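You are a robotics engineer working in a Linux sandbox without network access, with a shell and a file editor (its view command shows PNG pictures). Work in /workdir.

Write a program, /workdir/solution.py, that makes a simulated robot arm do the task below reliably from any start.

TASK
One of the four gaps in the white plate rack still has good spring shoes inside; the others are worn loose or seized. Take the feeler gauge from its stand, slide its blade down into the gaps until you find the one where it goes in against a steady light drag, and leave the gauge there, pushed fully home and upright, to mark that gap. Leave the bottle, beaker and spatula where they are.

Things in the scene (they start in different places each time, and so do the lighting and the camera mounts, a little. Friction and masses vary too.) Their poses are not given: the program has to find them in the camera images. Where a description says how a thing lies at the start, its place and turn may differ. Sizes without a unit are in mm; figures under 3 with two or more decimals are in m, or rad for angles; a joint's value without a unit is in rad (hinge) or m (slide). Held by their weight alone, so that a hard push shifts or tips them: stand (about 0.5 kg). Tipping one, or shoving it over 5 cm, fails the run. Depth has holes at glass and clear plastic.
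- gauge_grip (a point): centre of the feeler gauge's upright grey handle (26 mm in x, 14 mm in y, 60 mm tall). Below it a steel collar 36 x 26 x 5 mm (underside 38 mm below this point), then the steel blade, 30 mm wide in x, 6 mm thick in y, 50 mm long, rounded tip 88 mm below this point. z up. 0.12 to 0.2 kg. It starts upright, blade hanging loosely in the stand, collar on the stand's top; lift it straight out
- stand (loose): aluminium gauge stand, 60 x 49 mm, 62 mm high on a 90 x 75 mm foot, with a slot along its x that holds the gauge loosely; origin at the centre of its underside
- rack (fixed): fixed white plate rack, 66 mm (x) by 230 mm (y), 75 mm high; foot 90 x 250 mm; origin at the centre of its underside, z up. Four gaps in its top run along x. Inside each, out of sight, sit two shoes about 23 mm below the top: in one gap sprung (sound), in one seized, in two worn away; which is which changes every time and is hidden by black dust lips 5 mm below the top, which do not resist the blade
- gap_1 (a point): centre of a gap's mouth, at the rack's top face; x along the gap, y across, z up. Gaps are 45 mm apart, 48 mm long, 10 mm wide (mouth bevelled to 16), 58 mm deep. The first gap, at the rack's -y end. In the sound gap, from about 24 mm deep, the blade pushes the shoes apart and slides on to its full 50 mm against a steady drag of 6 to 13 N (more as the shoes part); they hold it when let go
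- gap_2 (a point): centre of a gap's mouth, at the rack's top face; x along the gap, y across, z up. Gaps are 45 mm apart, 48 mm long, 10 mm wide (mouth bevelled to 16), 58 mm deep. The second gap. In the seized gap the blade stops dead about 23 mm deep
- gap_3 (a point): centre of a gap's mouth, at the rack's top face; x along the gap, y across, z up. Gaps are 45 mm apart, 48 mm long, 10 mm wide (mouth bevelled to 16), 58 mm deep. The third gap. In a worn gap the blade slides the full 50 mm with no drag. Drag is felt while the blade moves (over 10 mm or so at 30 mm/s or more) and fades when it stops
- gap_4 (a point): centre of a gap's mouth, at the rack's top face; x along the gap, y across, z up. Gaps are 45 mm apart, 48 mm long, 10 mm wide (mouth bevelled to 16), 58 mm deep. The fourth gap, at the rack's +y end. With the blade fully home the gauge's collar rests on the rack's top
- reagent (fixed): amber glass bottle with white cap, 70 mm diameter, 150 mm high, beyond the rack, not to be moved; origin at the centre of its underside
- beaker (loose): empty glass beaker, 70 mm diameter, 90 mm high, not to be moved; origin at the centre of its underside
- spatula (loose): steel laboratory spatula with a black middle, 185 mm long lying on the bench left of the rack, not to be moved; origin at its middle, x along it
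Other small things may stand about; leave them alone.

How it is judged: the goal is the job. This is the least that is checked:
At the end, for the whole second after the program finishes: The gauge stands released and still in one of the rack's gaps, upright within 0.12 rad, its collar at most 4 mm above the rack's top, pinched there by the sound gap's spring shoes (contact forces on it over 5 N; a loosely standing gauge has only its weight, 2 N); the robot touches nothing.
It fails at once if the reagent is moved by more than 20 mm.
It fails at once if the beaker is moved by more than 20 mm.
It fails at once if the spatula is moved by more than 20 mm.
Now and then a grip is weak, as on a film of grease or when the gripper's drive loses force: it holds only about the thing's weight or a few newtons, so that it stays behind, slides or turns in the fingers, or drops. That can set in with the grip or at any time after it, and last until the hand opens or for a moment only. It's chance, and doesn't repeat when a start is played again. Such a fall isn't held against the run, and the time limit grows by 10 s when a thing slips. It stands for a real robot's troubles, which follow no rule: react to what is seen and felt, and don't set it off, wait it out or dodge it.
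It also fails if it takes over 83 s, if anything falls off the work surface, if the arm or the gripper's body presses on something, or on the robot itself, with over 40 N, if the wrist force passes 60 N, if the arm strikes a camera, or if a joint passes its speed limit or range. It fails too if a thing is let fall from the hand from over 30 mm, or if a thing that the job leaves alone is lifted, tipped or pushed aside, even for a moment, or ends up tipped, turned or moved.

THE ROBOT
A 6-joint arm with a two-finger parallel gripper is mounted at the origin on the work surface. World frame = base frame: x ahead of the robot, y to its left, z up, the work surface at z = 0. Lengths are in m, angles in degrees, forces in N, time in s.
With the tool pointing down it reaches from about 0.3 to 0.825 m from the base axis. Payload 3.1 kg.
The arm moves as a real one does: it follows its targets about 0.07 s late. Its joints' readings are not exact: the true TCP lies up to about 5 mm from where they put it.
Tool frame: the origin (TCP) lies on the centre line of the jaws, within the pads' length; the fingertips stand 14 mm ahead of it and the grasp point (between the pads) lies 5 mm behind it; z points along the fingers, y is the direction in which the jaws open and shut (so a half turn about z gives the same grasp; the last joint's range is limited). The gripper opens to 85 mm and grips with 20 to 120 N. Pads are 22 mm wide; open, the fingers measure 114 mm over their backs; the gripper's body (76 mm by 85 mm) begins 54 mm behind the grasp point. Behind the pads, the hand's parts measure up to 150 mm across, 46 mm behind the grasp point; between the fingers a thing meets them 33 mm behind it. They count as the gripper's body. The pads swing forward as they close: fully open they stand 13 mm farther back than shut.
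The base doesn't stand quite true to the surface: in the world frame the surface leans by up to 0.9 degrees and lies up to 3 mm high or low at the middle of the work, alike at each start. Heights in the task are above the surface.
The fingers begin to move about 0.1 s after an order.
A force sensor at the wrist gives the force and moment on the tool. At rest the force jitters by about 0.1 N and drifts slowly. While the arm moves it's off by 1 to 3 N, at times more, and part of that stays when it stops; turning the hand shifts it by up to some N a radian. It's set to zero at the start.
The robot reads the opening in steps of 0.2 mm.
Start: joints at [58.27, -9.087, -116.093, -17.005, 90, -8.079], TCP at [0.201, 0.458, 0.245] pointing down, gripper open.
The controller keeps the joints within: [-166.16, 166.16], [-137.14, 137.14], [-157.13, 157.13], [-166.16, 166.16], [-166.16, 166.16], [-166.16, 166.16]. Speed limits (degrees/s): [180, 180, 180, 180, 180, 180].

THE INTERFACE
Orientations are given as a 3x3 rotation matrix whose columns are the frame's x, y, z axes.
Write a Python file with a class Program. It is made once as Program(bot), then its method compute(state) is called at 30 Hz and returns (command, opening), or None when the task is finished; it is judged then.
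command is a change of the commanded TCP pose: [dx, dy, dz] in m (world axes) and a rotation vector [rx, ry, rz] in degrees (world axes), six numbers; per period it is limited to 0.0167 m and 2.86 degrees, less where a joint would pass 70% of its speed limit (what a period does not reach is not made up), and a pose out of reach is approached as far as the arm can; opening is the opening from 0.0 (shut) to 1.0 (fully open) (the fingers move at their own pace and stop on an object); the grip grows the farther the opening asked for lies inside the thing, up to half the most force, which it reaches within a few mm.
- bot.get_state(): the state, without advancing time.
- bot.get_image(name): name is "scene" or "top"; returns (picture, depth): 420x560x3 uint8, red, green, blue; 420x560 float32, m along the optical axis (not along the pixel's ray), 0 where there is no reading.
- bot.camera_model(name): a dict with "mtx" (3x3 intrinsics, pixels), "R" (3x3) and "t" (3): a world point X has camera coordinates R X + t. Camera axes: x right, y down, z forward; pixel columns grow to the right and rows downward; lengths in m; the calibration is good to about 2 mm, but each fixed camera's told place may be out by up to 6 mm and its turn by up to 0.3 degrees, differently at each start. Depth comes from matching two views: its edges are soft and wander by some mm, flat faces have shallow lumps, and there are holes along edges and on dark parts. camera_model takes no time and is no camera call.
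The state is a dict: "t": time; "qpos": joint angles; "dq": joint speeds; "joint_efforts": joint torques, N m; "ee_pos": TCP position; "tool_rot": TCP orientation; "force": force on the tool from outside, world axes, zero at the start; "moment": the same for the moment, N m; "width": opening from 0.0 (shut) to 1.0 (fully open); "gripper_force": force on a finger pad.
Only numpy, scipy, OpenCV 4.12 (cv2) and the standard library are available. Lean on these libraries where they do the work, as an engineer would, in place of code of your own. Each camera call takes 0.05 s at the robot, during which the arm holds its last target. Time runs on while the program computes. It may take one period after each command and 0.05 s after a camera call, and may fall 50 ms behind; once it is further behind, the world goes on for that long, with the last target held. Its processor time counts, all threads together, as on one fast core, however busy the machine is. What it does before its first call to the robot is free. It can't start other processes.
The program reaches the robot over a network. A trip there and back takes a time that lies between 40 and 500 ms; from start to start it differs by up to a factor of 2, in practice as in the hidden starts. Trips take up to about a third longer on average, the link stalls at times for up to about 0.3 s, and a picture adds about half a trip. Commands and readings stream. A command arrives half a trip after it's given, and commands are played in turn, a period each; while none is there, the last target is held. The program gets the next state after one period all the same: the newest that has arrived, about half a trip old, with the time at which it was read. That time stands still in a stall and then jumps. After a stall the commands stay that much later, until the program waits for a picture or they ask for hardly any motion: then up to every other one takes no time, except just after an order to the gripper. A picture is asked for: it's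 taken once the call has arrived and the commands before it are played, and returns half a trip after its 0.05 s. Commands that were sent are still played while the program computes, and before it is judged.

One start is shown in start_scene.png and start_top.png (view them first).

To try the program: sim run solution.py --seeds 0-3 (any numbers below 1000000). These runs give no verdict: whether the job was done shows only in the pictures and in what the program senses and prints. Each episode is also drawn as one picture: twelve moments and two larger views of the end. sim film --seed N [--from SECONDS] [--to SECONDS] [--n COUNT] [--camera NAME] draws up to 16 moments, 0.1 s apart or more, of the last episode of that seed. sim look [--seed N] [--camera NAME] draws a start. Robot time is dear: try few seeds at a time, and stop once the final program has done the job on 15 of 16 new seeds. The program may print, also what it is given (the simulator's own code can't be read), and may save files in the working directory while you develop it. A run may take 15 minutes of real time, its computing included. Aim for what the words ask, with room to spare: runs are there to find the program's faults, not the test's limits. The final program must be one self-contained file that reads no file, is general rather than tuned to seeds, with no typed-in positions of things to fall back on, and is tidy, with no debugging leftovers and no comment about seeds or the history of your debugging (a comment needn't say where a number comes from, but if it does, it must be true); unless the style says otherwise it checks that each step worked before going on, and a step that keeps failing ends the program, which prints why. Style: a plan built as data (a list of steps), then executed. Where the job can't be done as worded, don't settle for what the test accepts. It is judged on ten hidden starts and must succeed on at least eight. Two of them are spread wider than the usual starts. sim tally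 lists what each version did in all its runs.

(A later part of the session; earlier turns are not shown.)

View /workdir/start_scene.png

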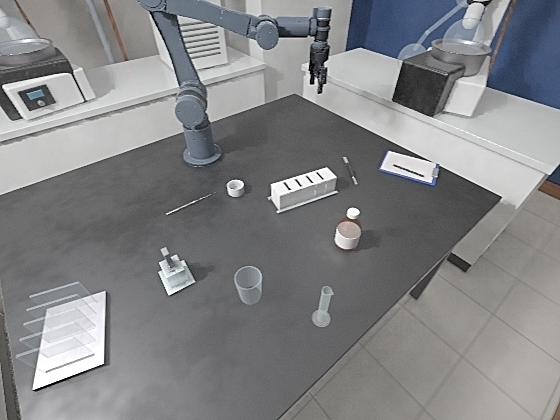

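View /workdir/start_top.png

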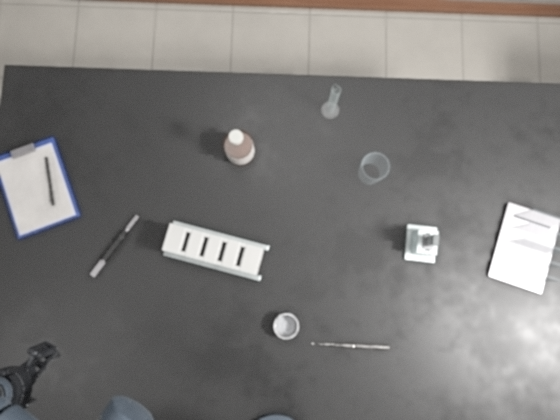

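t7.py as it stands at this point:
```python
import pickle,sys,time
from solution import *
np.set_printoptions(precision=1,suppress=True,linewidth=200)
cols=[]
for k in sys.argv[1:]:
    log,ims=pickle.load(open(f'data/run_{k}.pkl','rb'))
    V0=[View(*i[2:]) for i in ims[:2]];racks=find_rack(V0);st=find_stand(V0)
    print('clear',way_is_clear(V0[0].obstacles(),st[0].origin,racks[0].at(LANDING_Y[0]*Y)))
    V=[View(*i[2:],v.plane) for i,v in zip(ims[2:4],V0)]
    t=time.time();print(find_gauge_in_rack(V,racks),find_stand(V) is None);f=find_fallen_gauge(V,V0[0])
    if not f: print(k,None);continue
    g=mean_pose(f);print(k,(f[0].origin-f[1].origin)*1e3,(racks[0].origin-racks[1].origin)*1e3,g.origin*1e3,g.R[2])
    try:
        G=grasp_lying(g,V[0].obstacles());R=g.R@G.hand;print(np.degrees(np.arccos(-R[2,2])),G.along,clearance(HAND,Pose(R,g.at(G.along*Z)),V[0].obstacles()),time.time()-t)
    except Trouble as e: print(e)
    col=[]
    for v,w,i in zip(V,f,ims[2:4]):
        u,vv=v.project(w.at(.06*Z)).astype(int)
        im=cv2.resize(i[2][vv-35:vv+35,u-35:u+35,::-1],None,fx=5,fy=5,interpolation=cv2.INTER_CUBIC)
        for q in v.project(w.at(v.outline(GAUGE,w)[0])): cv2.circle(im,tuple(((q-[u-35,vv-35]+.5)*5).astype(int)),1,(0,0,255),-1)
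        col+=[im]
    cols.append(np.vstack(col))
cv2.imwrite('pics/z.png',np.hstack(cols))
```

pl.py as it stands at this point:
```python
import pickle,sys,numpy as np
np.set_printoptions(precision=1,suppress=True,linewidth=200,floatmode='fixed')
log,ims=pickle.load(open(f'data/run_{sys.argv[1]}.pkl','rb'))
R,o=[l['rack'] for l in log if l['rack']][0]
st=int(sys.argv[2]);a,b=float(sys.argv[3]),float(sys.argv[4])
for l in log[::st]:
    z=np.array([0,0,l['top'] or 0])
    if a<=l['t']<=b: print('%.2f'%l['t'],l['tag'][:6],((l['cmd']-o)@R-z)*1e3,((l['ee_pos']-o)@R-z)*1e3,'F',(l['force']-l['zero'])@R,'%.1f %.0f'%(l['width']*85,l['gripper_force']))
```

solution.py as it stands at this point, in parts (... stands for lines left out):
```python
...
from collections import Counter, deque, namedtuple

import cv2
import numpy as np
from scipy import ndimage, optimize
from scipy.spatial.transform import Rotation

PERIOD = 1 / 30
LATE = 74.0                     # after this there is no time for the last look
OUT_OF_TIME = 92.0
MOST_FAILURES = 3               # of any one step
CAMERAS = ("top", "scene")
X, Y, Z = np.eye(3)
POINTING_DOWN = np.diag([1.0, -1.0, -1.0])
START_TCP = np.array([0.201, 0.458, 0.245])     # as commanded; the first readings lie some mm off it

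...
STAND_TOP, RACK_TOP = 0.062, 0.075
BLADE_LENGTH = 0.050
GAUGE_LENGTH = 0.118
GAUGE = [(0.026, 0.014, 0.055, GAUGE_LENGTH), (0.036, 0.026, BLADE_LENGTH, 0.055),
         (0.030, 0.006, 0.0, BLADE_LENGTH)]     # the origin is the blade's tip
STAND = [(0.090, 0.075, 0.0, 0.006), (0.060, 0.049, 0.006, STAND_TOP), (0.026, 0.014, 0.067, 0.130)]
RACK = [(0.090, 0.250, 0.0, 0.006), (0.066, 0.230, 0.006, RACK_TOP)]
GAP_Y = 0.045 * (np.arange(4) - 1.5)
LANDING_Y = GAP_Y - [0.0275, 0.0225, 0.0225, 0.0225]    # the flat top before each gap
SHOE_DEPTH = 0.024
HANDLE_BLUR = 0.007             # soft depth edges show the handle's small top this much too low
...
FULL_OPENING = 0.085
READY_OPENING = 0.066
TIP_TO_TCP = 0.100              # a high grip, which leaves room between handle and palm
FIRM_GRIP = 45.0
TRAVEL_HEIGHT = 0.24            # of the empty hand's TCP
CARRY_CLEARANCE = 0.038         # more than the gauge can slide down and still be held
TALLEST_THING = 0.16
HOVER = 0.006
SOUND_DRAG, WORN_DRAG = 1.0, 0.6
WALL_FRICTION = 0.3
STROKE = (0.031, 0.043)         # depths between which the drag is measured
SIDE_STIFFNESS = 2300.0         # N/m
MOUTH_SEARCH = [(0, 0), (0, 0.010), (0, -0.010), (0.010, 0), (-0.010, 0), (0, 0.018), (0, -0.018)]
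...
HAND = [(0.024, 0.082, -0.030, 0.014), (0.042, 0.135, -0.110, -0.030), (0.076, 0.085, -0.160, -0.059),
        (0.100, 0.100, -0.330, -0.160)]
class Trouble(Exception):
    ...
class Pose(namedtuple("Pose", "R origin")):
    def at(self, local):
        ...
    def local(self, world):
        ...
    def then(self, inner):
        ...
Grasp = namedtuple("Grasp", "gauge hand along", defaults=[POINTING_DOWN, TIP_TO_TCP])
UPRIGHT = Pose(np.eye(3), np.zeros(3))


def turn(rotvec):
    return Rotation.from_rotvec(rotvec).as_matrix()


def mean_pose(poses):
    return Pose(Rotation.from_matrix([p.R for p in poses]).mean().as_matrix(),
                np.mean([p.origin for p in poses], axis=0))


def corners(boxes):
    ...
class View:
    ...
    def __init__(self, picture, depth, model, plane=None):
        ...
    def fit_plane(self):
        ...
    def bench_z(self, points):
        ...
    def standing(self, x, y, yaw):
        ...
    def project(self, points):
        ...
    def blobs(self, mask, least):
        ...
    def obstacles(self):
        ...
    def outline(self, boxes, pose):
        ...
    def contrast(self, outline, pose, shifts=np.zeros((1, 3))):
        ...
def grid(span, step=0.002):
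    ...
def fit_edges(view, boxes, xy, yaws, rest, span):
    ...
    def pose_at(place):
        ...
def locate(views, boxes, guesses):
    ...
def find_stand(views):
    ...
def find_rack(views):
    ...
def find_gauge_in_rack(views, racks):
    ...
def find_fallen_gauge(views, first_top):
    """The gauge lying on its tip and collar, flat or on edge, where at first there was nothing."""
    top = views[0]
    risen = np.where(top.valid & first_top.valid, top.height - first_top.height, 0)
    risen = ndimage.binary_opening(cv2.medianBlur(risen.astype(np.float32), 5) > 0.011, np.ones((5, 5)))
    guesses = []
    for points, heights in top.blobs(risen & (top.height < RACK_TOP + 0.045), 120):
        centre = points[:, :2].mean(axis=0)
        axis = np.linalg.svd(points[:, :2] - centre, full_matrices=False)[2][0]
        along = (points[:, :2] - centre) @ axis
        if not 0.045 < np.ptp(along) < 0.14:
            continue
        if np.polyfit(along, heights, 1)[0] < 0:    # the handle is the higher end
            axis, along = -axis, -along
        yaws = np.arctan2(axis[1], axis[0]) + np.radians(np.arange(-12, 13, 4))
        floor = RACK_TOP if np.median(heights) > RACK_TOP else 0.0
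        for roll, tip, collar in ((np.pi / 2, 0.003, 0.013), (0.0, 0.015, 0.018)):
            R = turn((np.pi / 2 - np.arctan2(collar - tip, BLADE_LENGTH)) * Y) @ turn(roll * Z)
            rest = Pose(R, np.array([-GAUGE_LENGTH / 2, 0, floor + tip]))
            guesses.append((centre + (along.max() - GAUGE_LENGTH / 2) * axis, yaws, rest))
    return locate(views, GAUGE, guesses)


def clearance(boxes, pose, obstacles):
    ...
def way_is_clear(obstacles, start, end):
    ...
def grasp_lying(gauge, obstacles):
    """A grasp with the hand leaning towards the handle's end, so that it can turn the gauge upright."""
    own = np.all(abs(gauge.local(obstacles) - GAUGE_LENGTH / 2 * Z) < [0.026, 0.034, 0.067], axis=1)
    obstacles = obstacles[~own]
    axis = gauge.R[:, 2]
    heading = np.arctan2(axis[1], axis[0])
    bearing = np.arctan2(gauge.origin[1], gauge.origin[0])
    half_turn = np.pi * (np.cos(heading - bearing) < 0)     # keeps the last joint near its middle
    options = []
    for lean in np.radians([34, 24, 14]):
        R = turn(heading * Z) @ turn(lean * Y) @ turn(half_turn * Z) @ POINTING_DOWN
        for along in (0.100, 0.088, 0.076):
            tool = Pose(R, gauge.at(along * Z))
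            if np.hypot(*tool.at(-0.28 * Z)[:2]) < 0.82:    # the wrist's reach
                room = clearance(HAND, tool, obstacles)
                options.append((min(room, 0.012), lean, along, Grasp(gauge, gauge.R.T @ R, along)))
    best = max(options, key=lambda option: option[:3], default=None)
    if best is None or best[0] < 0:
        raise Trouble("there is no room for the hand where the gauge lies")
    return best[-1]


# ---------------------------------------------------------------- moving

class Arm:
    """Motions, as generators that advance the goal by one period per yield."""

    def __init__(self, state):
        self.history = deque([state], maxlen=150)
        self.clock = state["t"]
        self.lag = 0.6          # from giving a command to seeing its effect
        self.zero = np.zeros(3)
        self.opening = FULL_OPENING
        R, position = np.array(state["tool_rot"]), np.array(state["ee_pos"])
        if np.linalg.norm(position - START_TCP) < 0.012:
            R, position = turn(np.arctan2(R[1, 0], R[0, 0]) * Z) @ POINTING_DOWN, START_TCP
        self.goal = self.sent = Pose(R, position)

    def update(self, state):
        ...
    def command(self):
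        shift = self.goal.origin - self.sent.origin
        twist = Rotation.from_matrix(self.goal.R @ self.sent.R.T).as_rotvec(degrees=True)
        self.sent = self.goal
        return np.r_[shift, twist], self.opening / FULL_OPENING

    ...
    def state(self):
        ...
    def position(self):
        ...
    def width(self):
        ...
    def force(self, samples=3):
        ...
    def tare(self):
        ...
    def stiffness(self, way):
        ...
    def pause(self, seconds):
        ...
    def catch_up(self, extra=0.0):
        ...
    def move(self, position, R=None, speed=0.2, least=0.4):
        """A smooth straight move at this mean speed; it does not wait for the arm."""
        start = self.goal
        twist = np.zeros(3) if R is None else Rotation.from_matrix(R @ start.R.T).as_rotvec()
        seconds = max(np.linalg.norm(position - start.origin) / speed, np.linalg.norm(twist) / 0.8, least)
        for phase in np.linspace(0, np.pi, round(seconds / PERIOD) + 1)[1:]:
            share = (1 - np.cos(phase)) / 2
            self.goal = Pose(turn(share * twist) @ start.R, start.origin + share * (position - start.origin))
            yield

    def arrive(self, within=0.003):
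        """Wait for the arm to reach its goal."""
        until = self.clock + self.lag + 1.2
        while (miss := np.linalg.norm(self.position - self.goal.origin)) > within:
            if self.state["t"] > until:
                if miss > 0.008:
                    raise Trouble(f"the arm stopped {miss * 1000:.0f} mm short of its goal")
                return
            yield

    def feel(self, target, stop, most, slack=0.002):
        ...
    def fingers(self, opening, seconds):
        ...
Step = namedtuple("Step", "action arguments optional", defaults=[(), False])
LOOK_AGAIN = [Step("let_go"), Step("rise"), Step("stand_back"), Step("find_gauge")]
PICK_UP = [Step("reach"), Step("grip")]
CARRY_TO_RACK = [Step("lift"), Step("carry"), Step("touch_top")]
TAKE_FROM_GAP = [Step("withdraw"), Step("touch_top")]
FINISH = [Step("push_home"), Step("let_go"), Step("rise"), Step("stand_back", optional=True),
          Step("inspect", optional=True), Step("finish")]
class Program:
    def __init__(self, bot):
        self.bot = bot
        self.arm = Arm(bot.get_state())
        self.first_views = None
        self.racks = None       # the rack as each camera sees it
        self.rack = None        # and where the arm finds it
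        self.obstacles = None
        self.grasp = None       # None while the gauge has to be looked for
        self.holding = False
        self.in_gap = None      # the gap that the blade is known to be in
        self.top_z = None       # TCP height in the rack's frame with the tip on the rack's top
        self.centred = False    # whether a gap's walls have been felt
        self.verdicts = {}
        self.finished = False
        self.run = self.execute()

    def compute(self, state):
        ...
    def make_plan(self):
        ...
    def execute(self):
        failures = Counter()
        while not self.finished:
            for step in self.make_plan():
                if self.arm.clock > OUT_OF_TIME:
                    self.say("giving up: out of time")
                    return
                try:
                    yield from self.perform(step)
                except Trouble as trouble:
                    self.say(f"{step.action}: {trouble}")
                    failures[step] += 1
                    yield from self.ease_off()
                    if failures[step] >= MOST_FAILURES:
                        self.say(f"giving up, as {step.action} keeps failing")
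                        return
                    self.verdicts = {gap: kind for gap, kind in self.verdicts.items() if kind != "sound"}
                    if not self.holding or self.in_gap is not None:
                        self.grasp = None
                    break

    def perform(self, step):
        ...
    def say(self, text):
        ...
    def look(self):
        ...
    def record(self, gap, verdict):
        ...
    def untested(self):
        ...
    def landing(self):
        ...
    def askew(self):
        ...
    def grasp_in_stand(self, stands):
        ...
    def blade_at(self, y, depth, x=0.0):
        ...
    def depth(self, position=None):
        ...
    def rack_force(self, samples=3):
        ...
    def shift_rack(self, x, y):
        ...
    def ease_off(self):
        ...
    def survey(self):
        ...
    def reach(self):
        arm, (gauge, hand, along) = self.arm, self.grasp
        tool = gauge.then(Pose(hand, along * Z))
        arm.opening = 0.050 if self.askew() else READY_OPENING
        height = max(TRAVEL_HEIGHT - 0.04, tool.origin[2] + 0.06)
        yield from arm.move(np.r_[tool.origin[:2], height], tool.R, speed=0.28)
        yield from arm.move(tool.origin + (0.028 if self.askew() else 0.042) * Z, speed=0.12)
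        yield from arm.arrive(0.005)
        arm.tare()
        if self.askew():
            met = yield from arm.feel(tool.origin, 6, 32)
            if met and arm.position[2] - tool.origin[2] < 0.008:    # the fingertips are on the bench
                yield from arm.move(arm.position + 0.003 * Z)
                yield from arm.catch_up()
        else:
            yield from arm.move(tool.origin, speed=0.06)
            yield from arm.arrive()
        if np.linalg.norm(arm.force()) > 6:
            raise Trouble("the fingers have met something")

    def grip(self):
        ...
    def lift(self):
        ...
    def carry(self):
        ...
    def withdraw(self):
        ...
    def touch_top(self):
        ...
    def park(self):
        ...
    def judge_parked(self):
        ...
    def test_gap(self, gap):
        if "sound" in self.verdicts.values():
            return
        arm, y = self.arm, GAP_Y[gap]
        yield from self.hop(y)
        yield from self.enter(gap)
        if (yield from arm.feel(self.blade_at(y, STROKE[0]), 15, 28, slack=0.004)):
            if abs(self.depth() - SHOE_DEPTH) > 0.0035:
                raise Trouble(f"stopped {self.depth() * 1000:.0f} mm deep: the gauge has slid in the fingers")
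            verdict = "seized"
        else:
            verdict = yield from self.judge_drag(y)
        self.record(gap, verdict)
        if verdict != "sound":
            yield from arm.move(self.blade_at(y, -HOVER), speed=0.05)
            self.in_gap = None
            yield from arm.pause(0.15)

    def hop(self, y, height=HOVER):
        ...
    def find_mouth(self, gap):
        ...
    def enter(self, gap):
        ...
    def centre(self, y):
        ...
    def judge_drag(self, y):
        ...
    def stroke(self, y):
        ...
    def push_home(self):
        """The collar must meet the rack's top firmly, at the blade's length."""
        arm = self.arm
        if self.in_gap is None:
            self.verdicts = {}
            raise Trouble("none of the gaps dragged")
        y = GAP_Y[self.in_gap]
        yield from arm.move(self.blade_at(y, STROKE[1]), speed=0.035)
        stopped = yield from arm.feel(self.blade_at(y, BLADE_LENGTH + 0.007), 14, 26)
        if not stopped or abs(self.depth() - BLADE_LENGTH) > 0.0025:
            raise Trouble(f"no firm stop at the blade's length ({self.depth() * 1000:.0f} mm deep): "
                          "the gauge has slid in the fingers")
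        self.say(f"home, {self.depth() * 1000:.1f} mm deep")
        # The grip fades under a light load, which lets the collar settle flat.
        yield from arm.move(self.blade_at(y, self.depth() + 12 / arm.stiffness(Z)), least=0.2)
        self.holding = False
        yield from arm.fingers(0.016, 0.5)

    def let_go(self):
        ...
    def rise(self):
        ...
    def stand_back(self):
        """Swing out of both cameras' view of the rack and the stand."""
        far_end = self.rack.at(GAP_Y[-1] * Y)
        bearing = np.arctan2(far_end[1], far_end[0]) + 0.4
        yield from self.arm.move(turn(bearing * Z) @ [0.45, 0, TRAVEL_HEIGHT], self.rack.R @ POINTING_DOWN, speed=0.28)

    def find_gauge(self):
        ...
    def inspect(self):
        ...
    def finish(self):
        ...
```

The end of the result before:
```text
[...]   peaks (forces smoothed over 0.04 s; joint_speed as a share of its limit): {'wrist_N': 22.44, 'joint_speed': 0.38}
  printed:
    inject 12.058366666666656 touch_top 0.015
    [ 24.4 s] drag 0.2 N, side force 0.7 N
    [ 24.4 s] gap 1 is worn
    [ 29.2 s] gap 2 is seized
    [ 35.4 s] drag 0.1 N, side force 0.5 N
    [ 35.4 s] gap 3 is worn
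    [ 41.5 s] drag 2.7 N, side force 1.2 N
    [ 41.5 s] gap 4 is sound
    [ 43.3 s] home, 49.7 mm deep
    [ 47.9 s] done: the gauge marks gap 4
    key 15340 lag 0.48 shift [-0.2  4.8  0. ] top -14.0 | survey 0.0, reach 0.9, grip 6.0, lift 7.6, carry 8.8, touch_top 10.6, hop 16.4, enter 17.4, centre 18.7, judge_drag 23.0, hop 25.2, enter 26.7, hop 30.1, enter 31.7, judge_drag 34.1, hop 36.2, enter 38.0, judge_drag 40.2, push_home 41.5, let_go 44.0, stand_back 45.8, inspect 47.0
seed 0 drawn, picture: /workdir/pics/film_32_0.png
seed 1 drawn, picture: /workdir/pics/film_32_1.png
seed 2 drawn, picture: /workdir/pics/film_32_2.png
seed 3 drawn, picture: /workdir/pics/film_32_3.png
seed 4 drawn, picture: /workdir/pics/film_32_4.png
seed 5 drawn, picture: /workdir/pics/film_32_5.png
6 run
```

```bash
cd /workdir; python3 - <<'E'
s=open('solution.py').read()
def rep(a,b):
    global s
    assert s.count(a)==1,a
    s=s.replace(a,b)
rep('''                    self.verdicts = {gap: kind for gap, kind in self.verdicts.items() if kind != "sound"}
                    if not self.holding or self.in_gap is not None:
                        self.grasp = None
                    break
''','''                    self.forget_doubts()
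                    break

    def forget_doubts(self):
        """After trouble, drop what a slipping grip may have falsified."""
        self.verdicts = {gap: kind for gap, kind in self.verdicts.items()
                         if kind != "sound" and gap != self.unconfirmed}
        if not self.untested():
            self.verdicts = {gap: kind for gap, kind in self.verdicts.items() if kind == "seized"}
        if not self.untested():
            self.verdicts = {}
        if not self.holding or self.in_gap is not None:
            self.grasp = None
''')
rep('''        self.finished = False
''','''        self.unconfirmed = None  # a gap without drag, until the gauge is known to have come out of it
        self.finished = False
''')
rep('''        yield from self.enter(gap)
''','''        yield from self.enter(gap)
        self.unconfirmed = None
''')
rep('''        self.record(gap, verdict)
''','''            self.unconfirmed = gap
        self.record(gap, verdict)
''')
rep('''            self.verdicts = {}
            raise Trouble("none''','''            self.unconfirmed = None
            raise Trouble("none''')
rep('''    def arrive(self''','''    def swing(self, position, R, speed=0.3):
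        """Like move, but in an arc around the base, which keeps the arm within its reach."""
        start = self.goal
        angle = bearing(position) - bearing(start.origin)
        end = turn(-angle * Z) @ position
        twist = Rotation.from_matrix(R @ start.R.T).as_rotvec()
        length = np.hypot(np.linalg.norm(end - start.origin), angle * np.hypot(*position[:2]))
        for share in smooth(max(length / speed, np.linalg.norm(twist - angle * Z) / 0.8, 0.4)):
            self.goal = Pose(turn(share * twist) @ start.R,
                             turn(share * angle * Z) @ (start.origin + share * (end - start.origin)))
            yield

    def arrive(self''')
rep('''        for phase in np.linspace(0, np.pi, round(seconds / PERIOD) + 1)[1:]:
            share = (1 - np.cos(phase)) / 2
''','''        for share in smooth(seconds):
''')
rep('''class Arm:''','''def smooth(seconds):
    """The share of a move that is done after each period."""
    return (1 - np.cos(np.linspace(0, np.pi, round(seconds / PERIOD) + 1)[1:])) / 2


class Arm:''')
rep('''def mean_pose''','''def bearing(vector):
    return np.arctan2(vector[1], vector[0])


def mean_pose''')
rep('''    axis = gauge.R[:, 2]
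    heading = np.arctan2(axis[1], axis[0])
    bearing = np.arctan2(gauge.origin[1], gauge.origin[0])
    half_turn = np.pi * (np.cos(heading - bearing) < 0)     #''','''    heading = bearing(gauge.R[:, 2])
    half_turn = np.pi * (np.cos(heading - bearing(gauge.origin)) < 0)   #''')
rep('np.arctan2(axis[1], axis[0]) + np','bearing(axis) + np')
rep('np.arctan2(R[1, 0], R[0, 0])','bearing(R[:, 0])')
rep('''        far_end = self.rack.at(GAP_Y[-1] * Y)
        bearing = np.arctan2(far_end[1], far_end[0]) + 0.4
        yield from self.arm.move(turn(bearing * Z) @ [0.45, 0, TRAVEL_HEIGHT], self.rack.R @ POINTING_DOWN, speed=0.28)
''','''        aside = turn((bearing(self.rack.at(GAP_Y[-1] * Y)) + 0.4) * Z) @ [0.45, 0, TRAVEL_HEIGHT]
        yield from self.arm.swing(aside, self.rack.R @ POINTING_DOWN)
''')
rep('''        height = max(TRAVEL_HEIGHT - 0.04, tool.origin[2] + 0.06)
        yield from arm.move(np.r_[tool.origin[:2], height], tool.R, speed=0.28)''','''        yield from arm.swing(np.r_[tool.origin[:2], max(TRAVEL_HEIGHT - 0.03, tool.origin[2] + 0.06)], tool.R)''')
rep('''                if miss > 0.008:
''','''                if miss > 0.008:
                    if np.linalg.norm(self.force()) < 8:    # not blocked: the goal was out of reach
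                        self.goal = self.sent = Pose(np.array(self.state["tool_rot"]), np.array(self.position))
''')
open('solution.py','w').write(s)
E
sed 's/np.radians(\[34, 24, 14\])/np.radians([14])/' solution.py | cat - dev_tail.py inj1.py > dev1.py; sim run dev1.py --seeds 20,22; python3 - <<'E'
import pickle,numpy as np
for k in (216365,167954):
    log,_=pickle.load(open(f'/workdir/data/run_{k}.pkl','rb'));q=np.array([l['qpos'] for l in log]);print(q.min(0).round(),q.max(0).round())
E
```

```text
seed 20: ran (24.93 s, 0.57 s of it while the program computed)
  peaks (forces smoothed over 0.04 s; joint_speed as a share of its limit): {'wrist_N': 7.66, 'joint_speed': 0.32}
  printed:
    [ 10.4 s] touch_top: the gauge has left the fingers
    [ 15.0 s] the gauge has fallen over
    [ 15.0 s] find_gauge: there is no room for the hand where the gauge lies
    [ 18.7 s] the gauge has fallen over
    [ 18.7 s] find_gauge: there is no room for the hand where the gauge lies
    [ 22.4 s] the gauge has fallen over
    [ 22.4 s] find_gauge: there is no room for the hand where the gauge lies
    [ 23.3 s] giving up, as find_gauge keeps failing
    key 216365 lag 0.44 shift [0. 0. 0.] top 2.0 | survey 0.0, reach 0.9, grip 6.0, lift 7.6, carry 8.9, touch_top 10.3, let_go 11.4, stand_back 12.7, find_gauge 13.9, let_go 16.0, stand_back 17.3, find_gauge 17.7, let_go 19.6, stand_back 20.9, find_gauge 21.3
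seed 22: ran (55.75 s, 0.65 s of it while the program computed)
  peaks (forces smoothed over 0.04 s; joint_speed as a share of its limit): {'wrist_N': 8.62, 'joint_speed': 0.37}
  printed:
    [ 10.9 s] touch_top: the gauge has left the fingers
    [ 14.8 s] the gauge has fallen over
    [ 22.2 s] grip: the fingers closed to 24 mm, not on the handle
    [ 27.8 s] the gauge has fallen over
    [ 32.7 s] reach: the arm stopped 9 mm short of its goal
    [ 38.1 s] the gauge has fallen over
    [ 43.1 s] reach: the arm stopped 9 mm short of its goal
    [ 48.7 s] the gauge has fallen over
    [ 53.6 s] reach: the arm stopped 9 mm short of its goal
    [ 54.2 s] giving up, as reach keeps failing
    key 167954 lag 0.45 shift [0. 0. 0.] top 2.0 | survey 0.0, reach 0.9, grip 6.4, lift 8.0, carry 9.3, touch_top 10.7, let_go 11.5, stand_back 12.8, find_gauge 13.9, reach 14.8, grip 20.6, let_go 22.8, stand_back 25.2, find_gauge 26.6, reach 27.8, let_go 33.3, stand_back 35.5, find_gauge 37.0, reach 38.1, let_go 43.6, stand_back 45.8, find_gauge 47.3, reach 48.7
seed 20 drawn, picture: /workdir/pics/film_34_20.png
seed 22 drawn, picture: /workdir/pics/film_34_22.png
2 run
[ -31.  -18. -124.  -39.   89.  -25.] [ 58.  18. -90. -16.  90.  18.]
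[ -29.  -19. -125.  -77.   81.  -31.] [  58.   32. -101.  -15.   90.   41.]
```

```bash
cd /workdir; python3 t7.py 216365 167954; python3 pl.py 167954 12 17 34
```

View /workdir/pics/z.png

View /workdir/pics/film_34_22.png

```text
clear True
None True
216365 [-5.5  0.3  4.6] [-3.7 -0.3  4.2] [ 640.7 -146.3    9.7] [-0.   1.   0.2]
there is no room for the hand where the gauge lies
clear True
None True
167954 [-8.8 14.4  1.8] [ 1.7 -2.1  1.4] [ 615.3 -222.    19.5] [-1.  0.  0.]
34.000000000000014 0.1 -0.011146613354951426 0.17318511009216309
17.38 reach [  69.8 -212.8  -37.7] [  71.0 -216.1   28.3] F [ 2.2 -0.1  1.0] 49.9 0
17.76 reach [  69.8 -212.0 -106.2] [  71.0 -215.5  -27.4] F [ 2.9 -1.5  1.3] 49.9 0
18.18 reach [  69.7 -211.8 -126.0] [  70.8 -214.7 -101.1] F [-0.6 -0.5  0.3] 49.9 0
18.57 reach [  69.7 -211.8 -128.4] [  69.8 -212.7 -125.1] F [ 1.2 -0.3  0.7] 49.9 0
18.90 reach [  69.7 -211.7 -134.1] [  69.6 -211.9 -126.1] F [ 1.1 -0.2  0.5] 49.9 0
19.37 reach [  69.7 -211.6 -140.1] [  69.1 -211.6 -133.1] F [ 1.0 -0.1  0.1] 49.9 0
19.76 reach [  69.7 -211.6 -146.6] [  68.6 -211.3 -139.1] F [0.5 0.1 0.5] 49.9 0
20.15 reach [  69.7 -211.5 -153.6] [  68.0 -210.9 -145.8] F [ 0.8 -0.2  0.7] 49.9 0
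20.57 grip [  69.7 -211.5 -154.0] [  69.1 -211.4 -152.2] F [ 1.1 -0.1  0.5] 49.9 0
20.97 grip [  69.7 -211.5 -154.0] [  69.1 -211.4 -153.9] F [0.8 0.0 0.7] 48.3 0
21.29 grip [  69.7 -211.5 -154.0] [  69.5 -211.5 -153.5] F [1.0 0.1 0.7] 32.9 0
21.70 grip [  69.7 -211.5 -154.0] [  69.7 -211.6 -153.3] F [0.4 0.5 3.5] 24.0 59
22.17 grip [  69.7 -211.5 -154.0] [  69.7 -211.6 -153.2] F [0.4 0.4 3.3] 24.0 59
22.57 grip [  69.7 -211.5 -154.0] [  69.7 -211.6 -153.2] F [0.3 0.6 3.3] 24.0 59
22.84 let_go [  69.7 -211.5 -154.0] [  69.7 -211.6 -153.2] F [0.3 0.4 3.3] 24.0 59
23.38 let_go [  69.7 -211.5 -154.0] [  69.7 -211.6 -153.3] F [0.4 0.4 3.4] 24.0 59
23.77 let_go [  69.7 -211.5 -150.0] [  69.6 -211.5 -153.4] F [ 0.9 -0.2  0.8] 66.1 0
24.17 let_go [  69.8 -212.1  -95.8] [  69.6 -211.6 -153.5] F [ 0.7 -0.2  0.8] 66.1 0
24.55 let_go [  69.9 -213.1  -10.1] [  71.8 -212.9 -116.7] F [0.5 1.3 1.0] 66.1 0
24.97 let_go [  69.9 -213.8   52.6] [  68.8 -212.4  -34.8] F [ 1.8 -0.6  1.2] 66.1 0
25.33 stand_ [  72.3 -188.3   61.8] [  69.0 -213.3   34.9] F [ 1.0 -0.9  1.0] 66.1 0
25.71 stand_ [ 57.3 -19.6  63.7] [  69.2 -212.8   60.8] F [ 0.2 -1.8 -0.1] 66.1 0
26.17 stand_ [-29.4 159.3  65.8] [ 70.0 -74.6  67.8] F [2.1 1.6 2.3] 66.1 0
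26.53 stand_ [-93.1 225.9  66.6] [10.8 98.4 70.2] F [ 1.8  1.0 -0.5] 66.1 0
28.12 reach [-68.2 203.4  64.0] [-91.2 217.9  67.2] F [ 0.2 -0.2  0.7] 66.1 0
28.55 reach [  5.7 109.2  55.1] [-66.6 192.7  60.1] F [0.4 0.2 1.1] 49.9 0
28.96 reach [ 64.9 -44.1  43.5] [ -5.1 120.7  54.3] F [-0.9  5.5  2.2] 49.9 0
29.35 reach [  75.4 -181.4   34.2] [ 59.1 -27.0  42.3] F [-0.2 -1.2 -0.2] 49.9 0
29.70 reach [  71.6 -223.7   30.4] [  75.6 -160.5   33.1] F [2.4 0.6 1.2] 49.9 0
30.15 reach [  71.6 -223.2  -13.5] [  72.7 -232.8   30.5] F [ 0.5 -1.3  1.1] 49.9 0
30.48 reach [  71.5 -222.4  -86.7] [  75.7 -233.6   14.3] F [ 0.9 -0.6  1.2] 49.9 0
30.94 reach [  71.5 -222.0 -125.8] [  75.7 -232.9  -65.7] F [-0.3 -0.9  0.0] 49.9 0
31.33 reach [  71.5 -222.0 -126.0] [  75.0 -232.5 -119.5] F [ 1.6 -0.3  0.8] 49.9 0
31.76 reach [  71.5 -222.0 -126.0] [  74.0 -231.0 -125.5] F [ 0.8 -0.3  0.8] 49.9 0
32.14 reach [  71.5 -222.0 -126.0] [  73.9 -230.5 -125.8] F [ 0.8 -0.4  0.7] 49.9 0
32.56 reach [  71.5 -222.0 -126.0] [  73.8 -230.4 -125.8] F [ 0.9 -0.6  0.8] 49.9 0
32.93 reach [  73.9 -230.4 -125.8] [  73.9 -230.4 -125.8] F [ 0.7 -0.3  0.7] 49.9 0
33.31 let_go [  73.9 -230.4 -125.8] [  73.8 -230.4 -125.8] F [ 0.8 -0.5  0.7] 49.9 0
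33.73 let_go [  73.9 -230.4 -125.8] [  73.8 -230.4 -125.8] F [ 0.9 -0.4  0.6] 51.7 0
```

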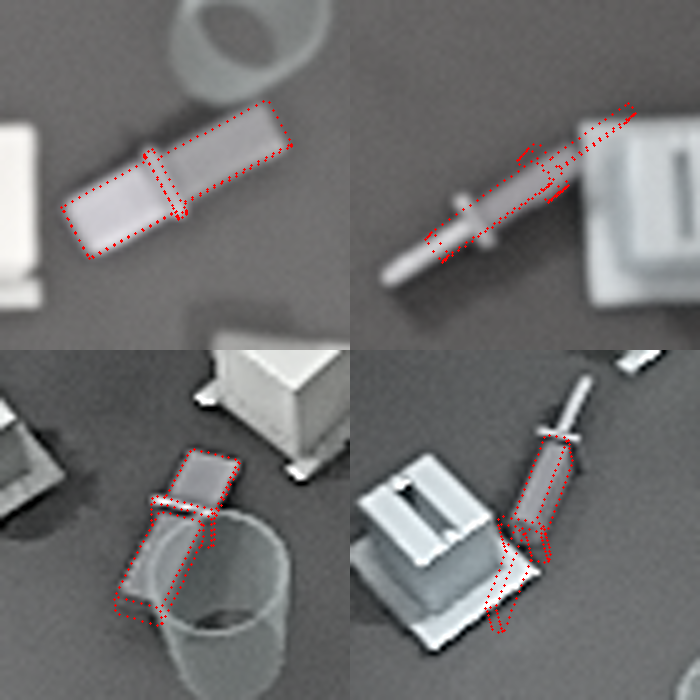

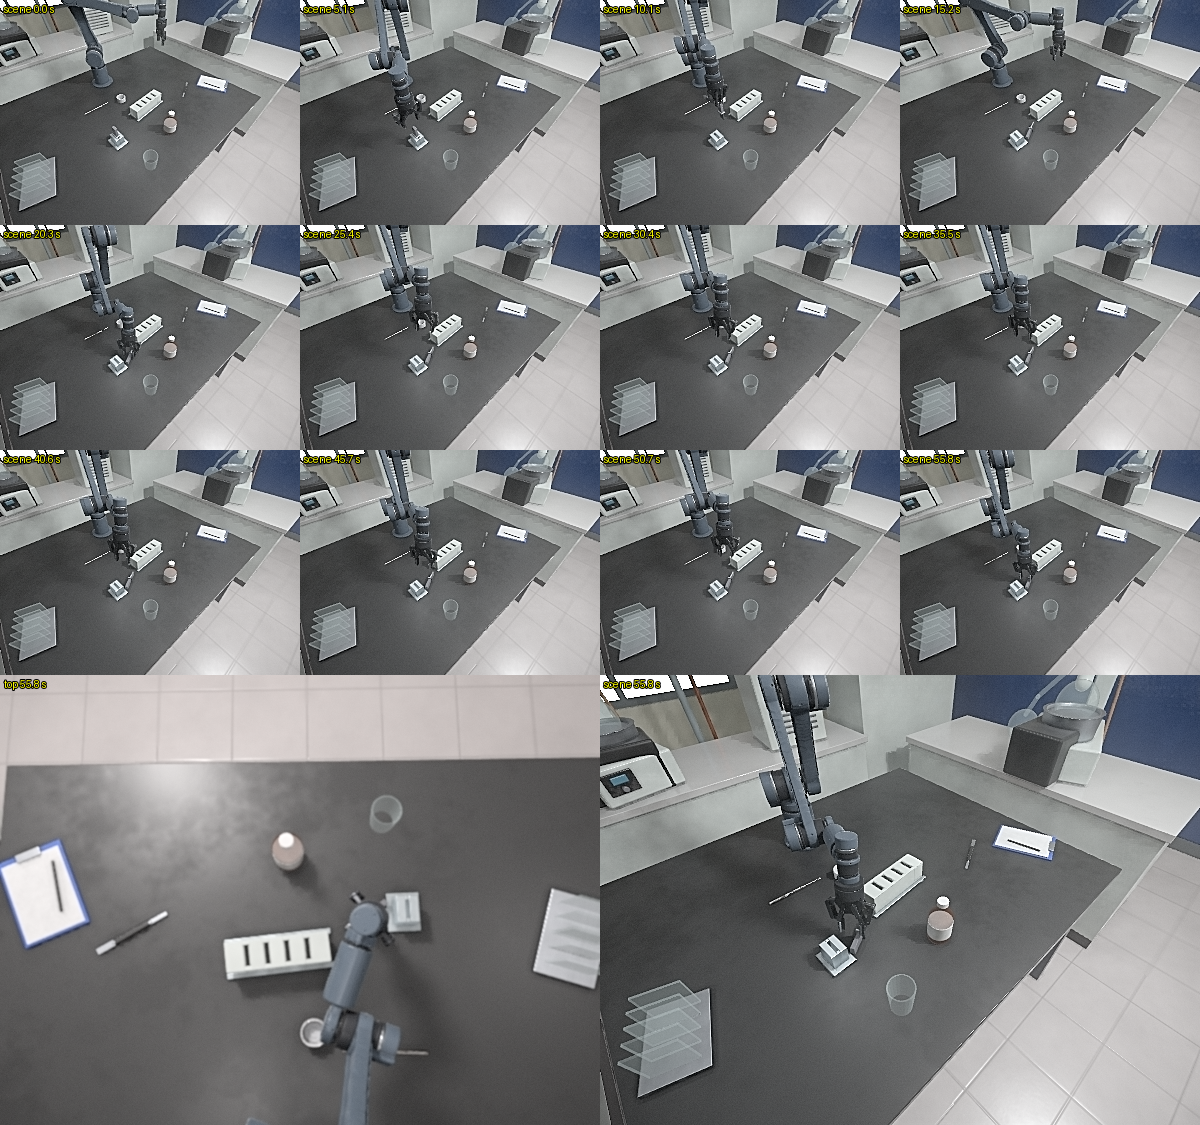

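```bash
cd /workdir; python3 - <<'E'
s=open('solution.py').read()
def rep(a,b):
    global s
    assert s.count(a)==1,a
    s=s.replace(a,b)
i=s.index("        if np.polyfit(along");j=s.index("    return locate(views, GAUGE")
s=s[:i]+'''        floor = RACK_TOP if np.median(heights) > RACK_TOP else 0.0
        higher_end = np.sign(np.polyfit(along, heights, 1)[0])
        # Flat, the handle is plainly the higher end; on edge it may be either.
        for way, (roll, tip, collar) in ((higher_end, FLAT), (1, ON_EDGE), (-1, ON_EDGE)):
            R = turn((np.pi / 2 - np.arctan2(collar - tip, BLADE_LENGTH)) * Y) @ turn(roll * Z)
            rest = Pose(R, np.array([-GAUGE_LENGTH / 2, 0, floor + tip]))
            middle = centre + ((way * along).max() - GAUGE_LENGTH / 2) * way * axis
            guesses.append((middle, bearing(way * axis) + np.radians(np.arange(-12, 13, 4)), rest))
'''+s[j:]
rep('''STAND = [''','''# A lying gauge's roll, and the height of its axis at the tip and at the collar.
FLAT, ON_EDGE = (np.pi / 2, 0.003, 0.013), (0.0, 0.015, 0.018)
STAND = [''')
rep('''        shift = self.goal.origin - self.sent.origin
        twist = Rotation.from_matrix(self.goal.R @ self.sent.R.T).as_rotvec(degrees=True)
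        self.sent = self.goal
        return np.r_[shift, twist], self.opening / FULL_OPENING
''','''        """The step towards the goal; what is too much for one period is kept for the next."""
        shift = self.goal.origin - self.sent.origin
        twist = Rotation.from_matrix(self.goal.R @ self.sent.R.T).as_rotvec()
        share = 1 / max(1.0, np.linalg.norm(shift) / MOST_SHIFT, np.linalg.norm(twist) / MOST_TWIST)
        self.sent = Pose(turn(share * twist) @ self.sent.R, self.sent.origin + share * shift)
        return np.r_[share * shift, np.degrees(share * twist)], self.opening / FULL_OPENING
''')
rep('''PERIOD = 1 / 30
''','''PERIOD = 1 / 30
MOST_SHIFT, MOST_TWIST = 0.016, 0.048           # per period
''')
rep('''        length = np.hypot(np.linalg.norm(end - start.origin), angle * np.hypot(*position[:2]))
''','''        radius = max(np.hypot(*position[:2]), np.hypot(*start.origin[:2]))
        length = np.hypot(np.linalg.norm(end - start.origin), angle * radius)
''')
open('solution.py','w').write(s)
E
python3 t7.py 216365 167954 30123 150520; sed 's/np.radians(\[34, 24, 14\])/np.radians([14])/' solution.py | cat - dev_tail.py inj1.py > dev1.py; sim run dev1.py --seeds 22-23; python3 - <<'E'
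import pickle,numpy as np
for k in (167954,150520):
    log,_=pickle.load(open(f'/workdir/data/run_{k}.pkl','rb'));q=np.array([l['qpos'] for l in log]);print(q.min(0).round(),q.max(0).round())
E
```

View /workdir/pics/z.png

```text
clear True
None True
216365 [-5.5  0.3  4.6] [-3.7 -0.3  4.2] [ 640.7 -146.3    9.7] [-0.   1.   0.2]
there is no room for the hand where the gauge lies
clear True
None True
167954 [ 2.2 -4.5  1.7] [ 1.7 -2.1  1.4] [526.6 -90.5  17.8] [-1.  -0.   0.1]
14.000000000000027 0.076 0.001453761678012741 0.22411870956420898
clear True
None True
30123 [-0.  -0.  -1.1] [ 7.   5.7 -0.8] [ 529.  -294.9   10.4] [0.  1.  0.2]
34.00000000000001 0.1 0.01908489245934035 0.22178387641906738
clear True
None True
150520 [ 0.1 -4.8 -2. ] [ 2.8 -4.2 -2.1] [506.1 -96.7   5.4] [0.  1.  0.2]
13.99999999999979 0.076 0.0021067360181564344 0.23174524307250977
seed 22: ran (70.57 s, 0.41 s of it while the program computed)
  peaks (forces smoothed over 0.04 s; joint_speed as a share of its limit): {'wrist_N': 26.11, 'joint_speed': 0.51}
  printed:
    [  8.1 s] the pads press with only 33 N: gripping again
    [ 13.0 s] touch_top: the gauge has left the fingers
    [ 17.3 s] the gauge has fallen over
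    [ 44.0 s] the gauge stands in gap 1, 26 mm deep
    [ 62.4 s] drag 3.4 N, side force 0.8 N
    [ 62.4 s] gap 1 is sound
    [ 64.3 s] home, 49.7 mm deep
    [ 68.9 s] done: the gauge marks gap 1
    key 167954 lag 0.45 shift [ 0.   0.8 -0. ] top 1.6 | survey 0.0, reach 0.9, grip 6.4, lift 10.2, carry 11.4, touch_top 12.8, let_go 13.6, stand_back 14.9, find_gauge 16.1, reach 17.3, grip 23.1, lift 24.7, carry 26.7, touch_top 29.5, park 34.0, hop 34.0, let_go 39.4, stand_back 41.1, find_gauge 42.8, reach 44.0, grip 47.1, withdraw 48.8, hop 49.5, touch_top 50.6, hop 53.7, enter 54.9, centre 56.3, judge_drag 61.1, push_home 62.4, let_go 65.0, stand_back 66.7, inspect 67.8
seed 23: ran (71.28 s, 0.36 s of it while the program computed)
  peaks (forces smoothed over 0.04 s; joint_speed as a share of its limit): {'wrist_N': 25.54, 'joint_speed': 0.42}
  printed:
    [ 11.0 s] touch_top: the gauge has left the fingers
    [ 15.0 s] the gauge has fallen over
    [ 41.8 s] the gauge stands in gap 1, 50 mm deep
    [ 41.8 s] gap 1 is worn
    [ 57.5 s] gap 2 is seized
    [ 63.6 s] drag 3.4 N, side force 0.2 N
    [ 63.6 s] gap 3 is sound
    [ 65.3 s] home, 49.8 mm deep
    [ 69.7 s] done: the gauge marks gap 3
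    key 150520 lag 0.40 shift [ 0.   3.6 -0. ] top 2.0 | survey 0.0, reach 0.8, grip 6.0, lift 7.6, carry 8.9, touch_top 10.2, let_go 11.5, stand_back 12.7, find_gauge 14.0, reach 15.0, grip 21.6, lift 23.2, carry 25.0, touch_top 27.6, park 31.3, hop 31.3, let_go 36.1, stand_back 37.8, find_gauge 40.7, reach 41.8, grip 44.7, withdraw 46.2, hop 47.4, touch_top 48.3, hop 51.0, enter 51.9, centre 53.0, hop 58.4, enter 59.8, judge_drag 62.3, push_home 63.6, let_go 66.0, stand_back 67.6, inspect 68.6
seed 22 drawn, picture: /workdir/pics/film_36_22.png
seed 23 drawn, picture: /workdir/pics/film_36_23.png
2 run
[ -29.  -18. -132.  -41.   25.  -31.] [ 58.  23. -99.   0.  98. 111.]
[ -33.  -18. -126.  -53.   32. -108.] [ 58.  26. -78.  32. 103.  40.]
```

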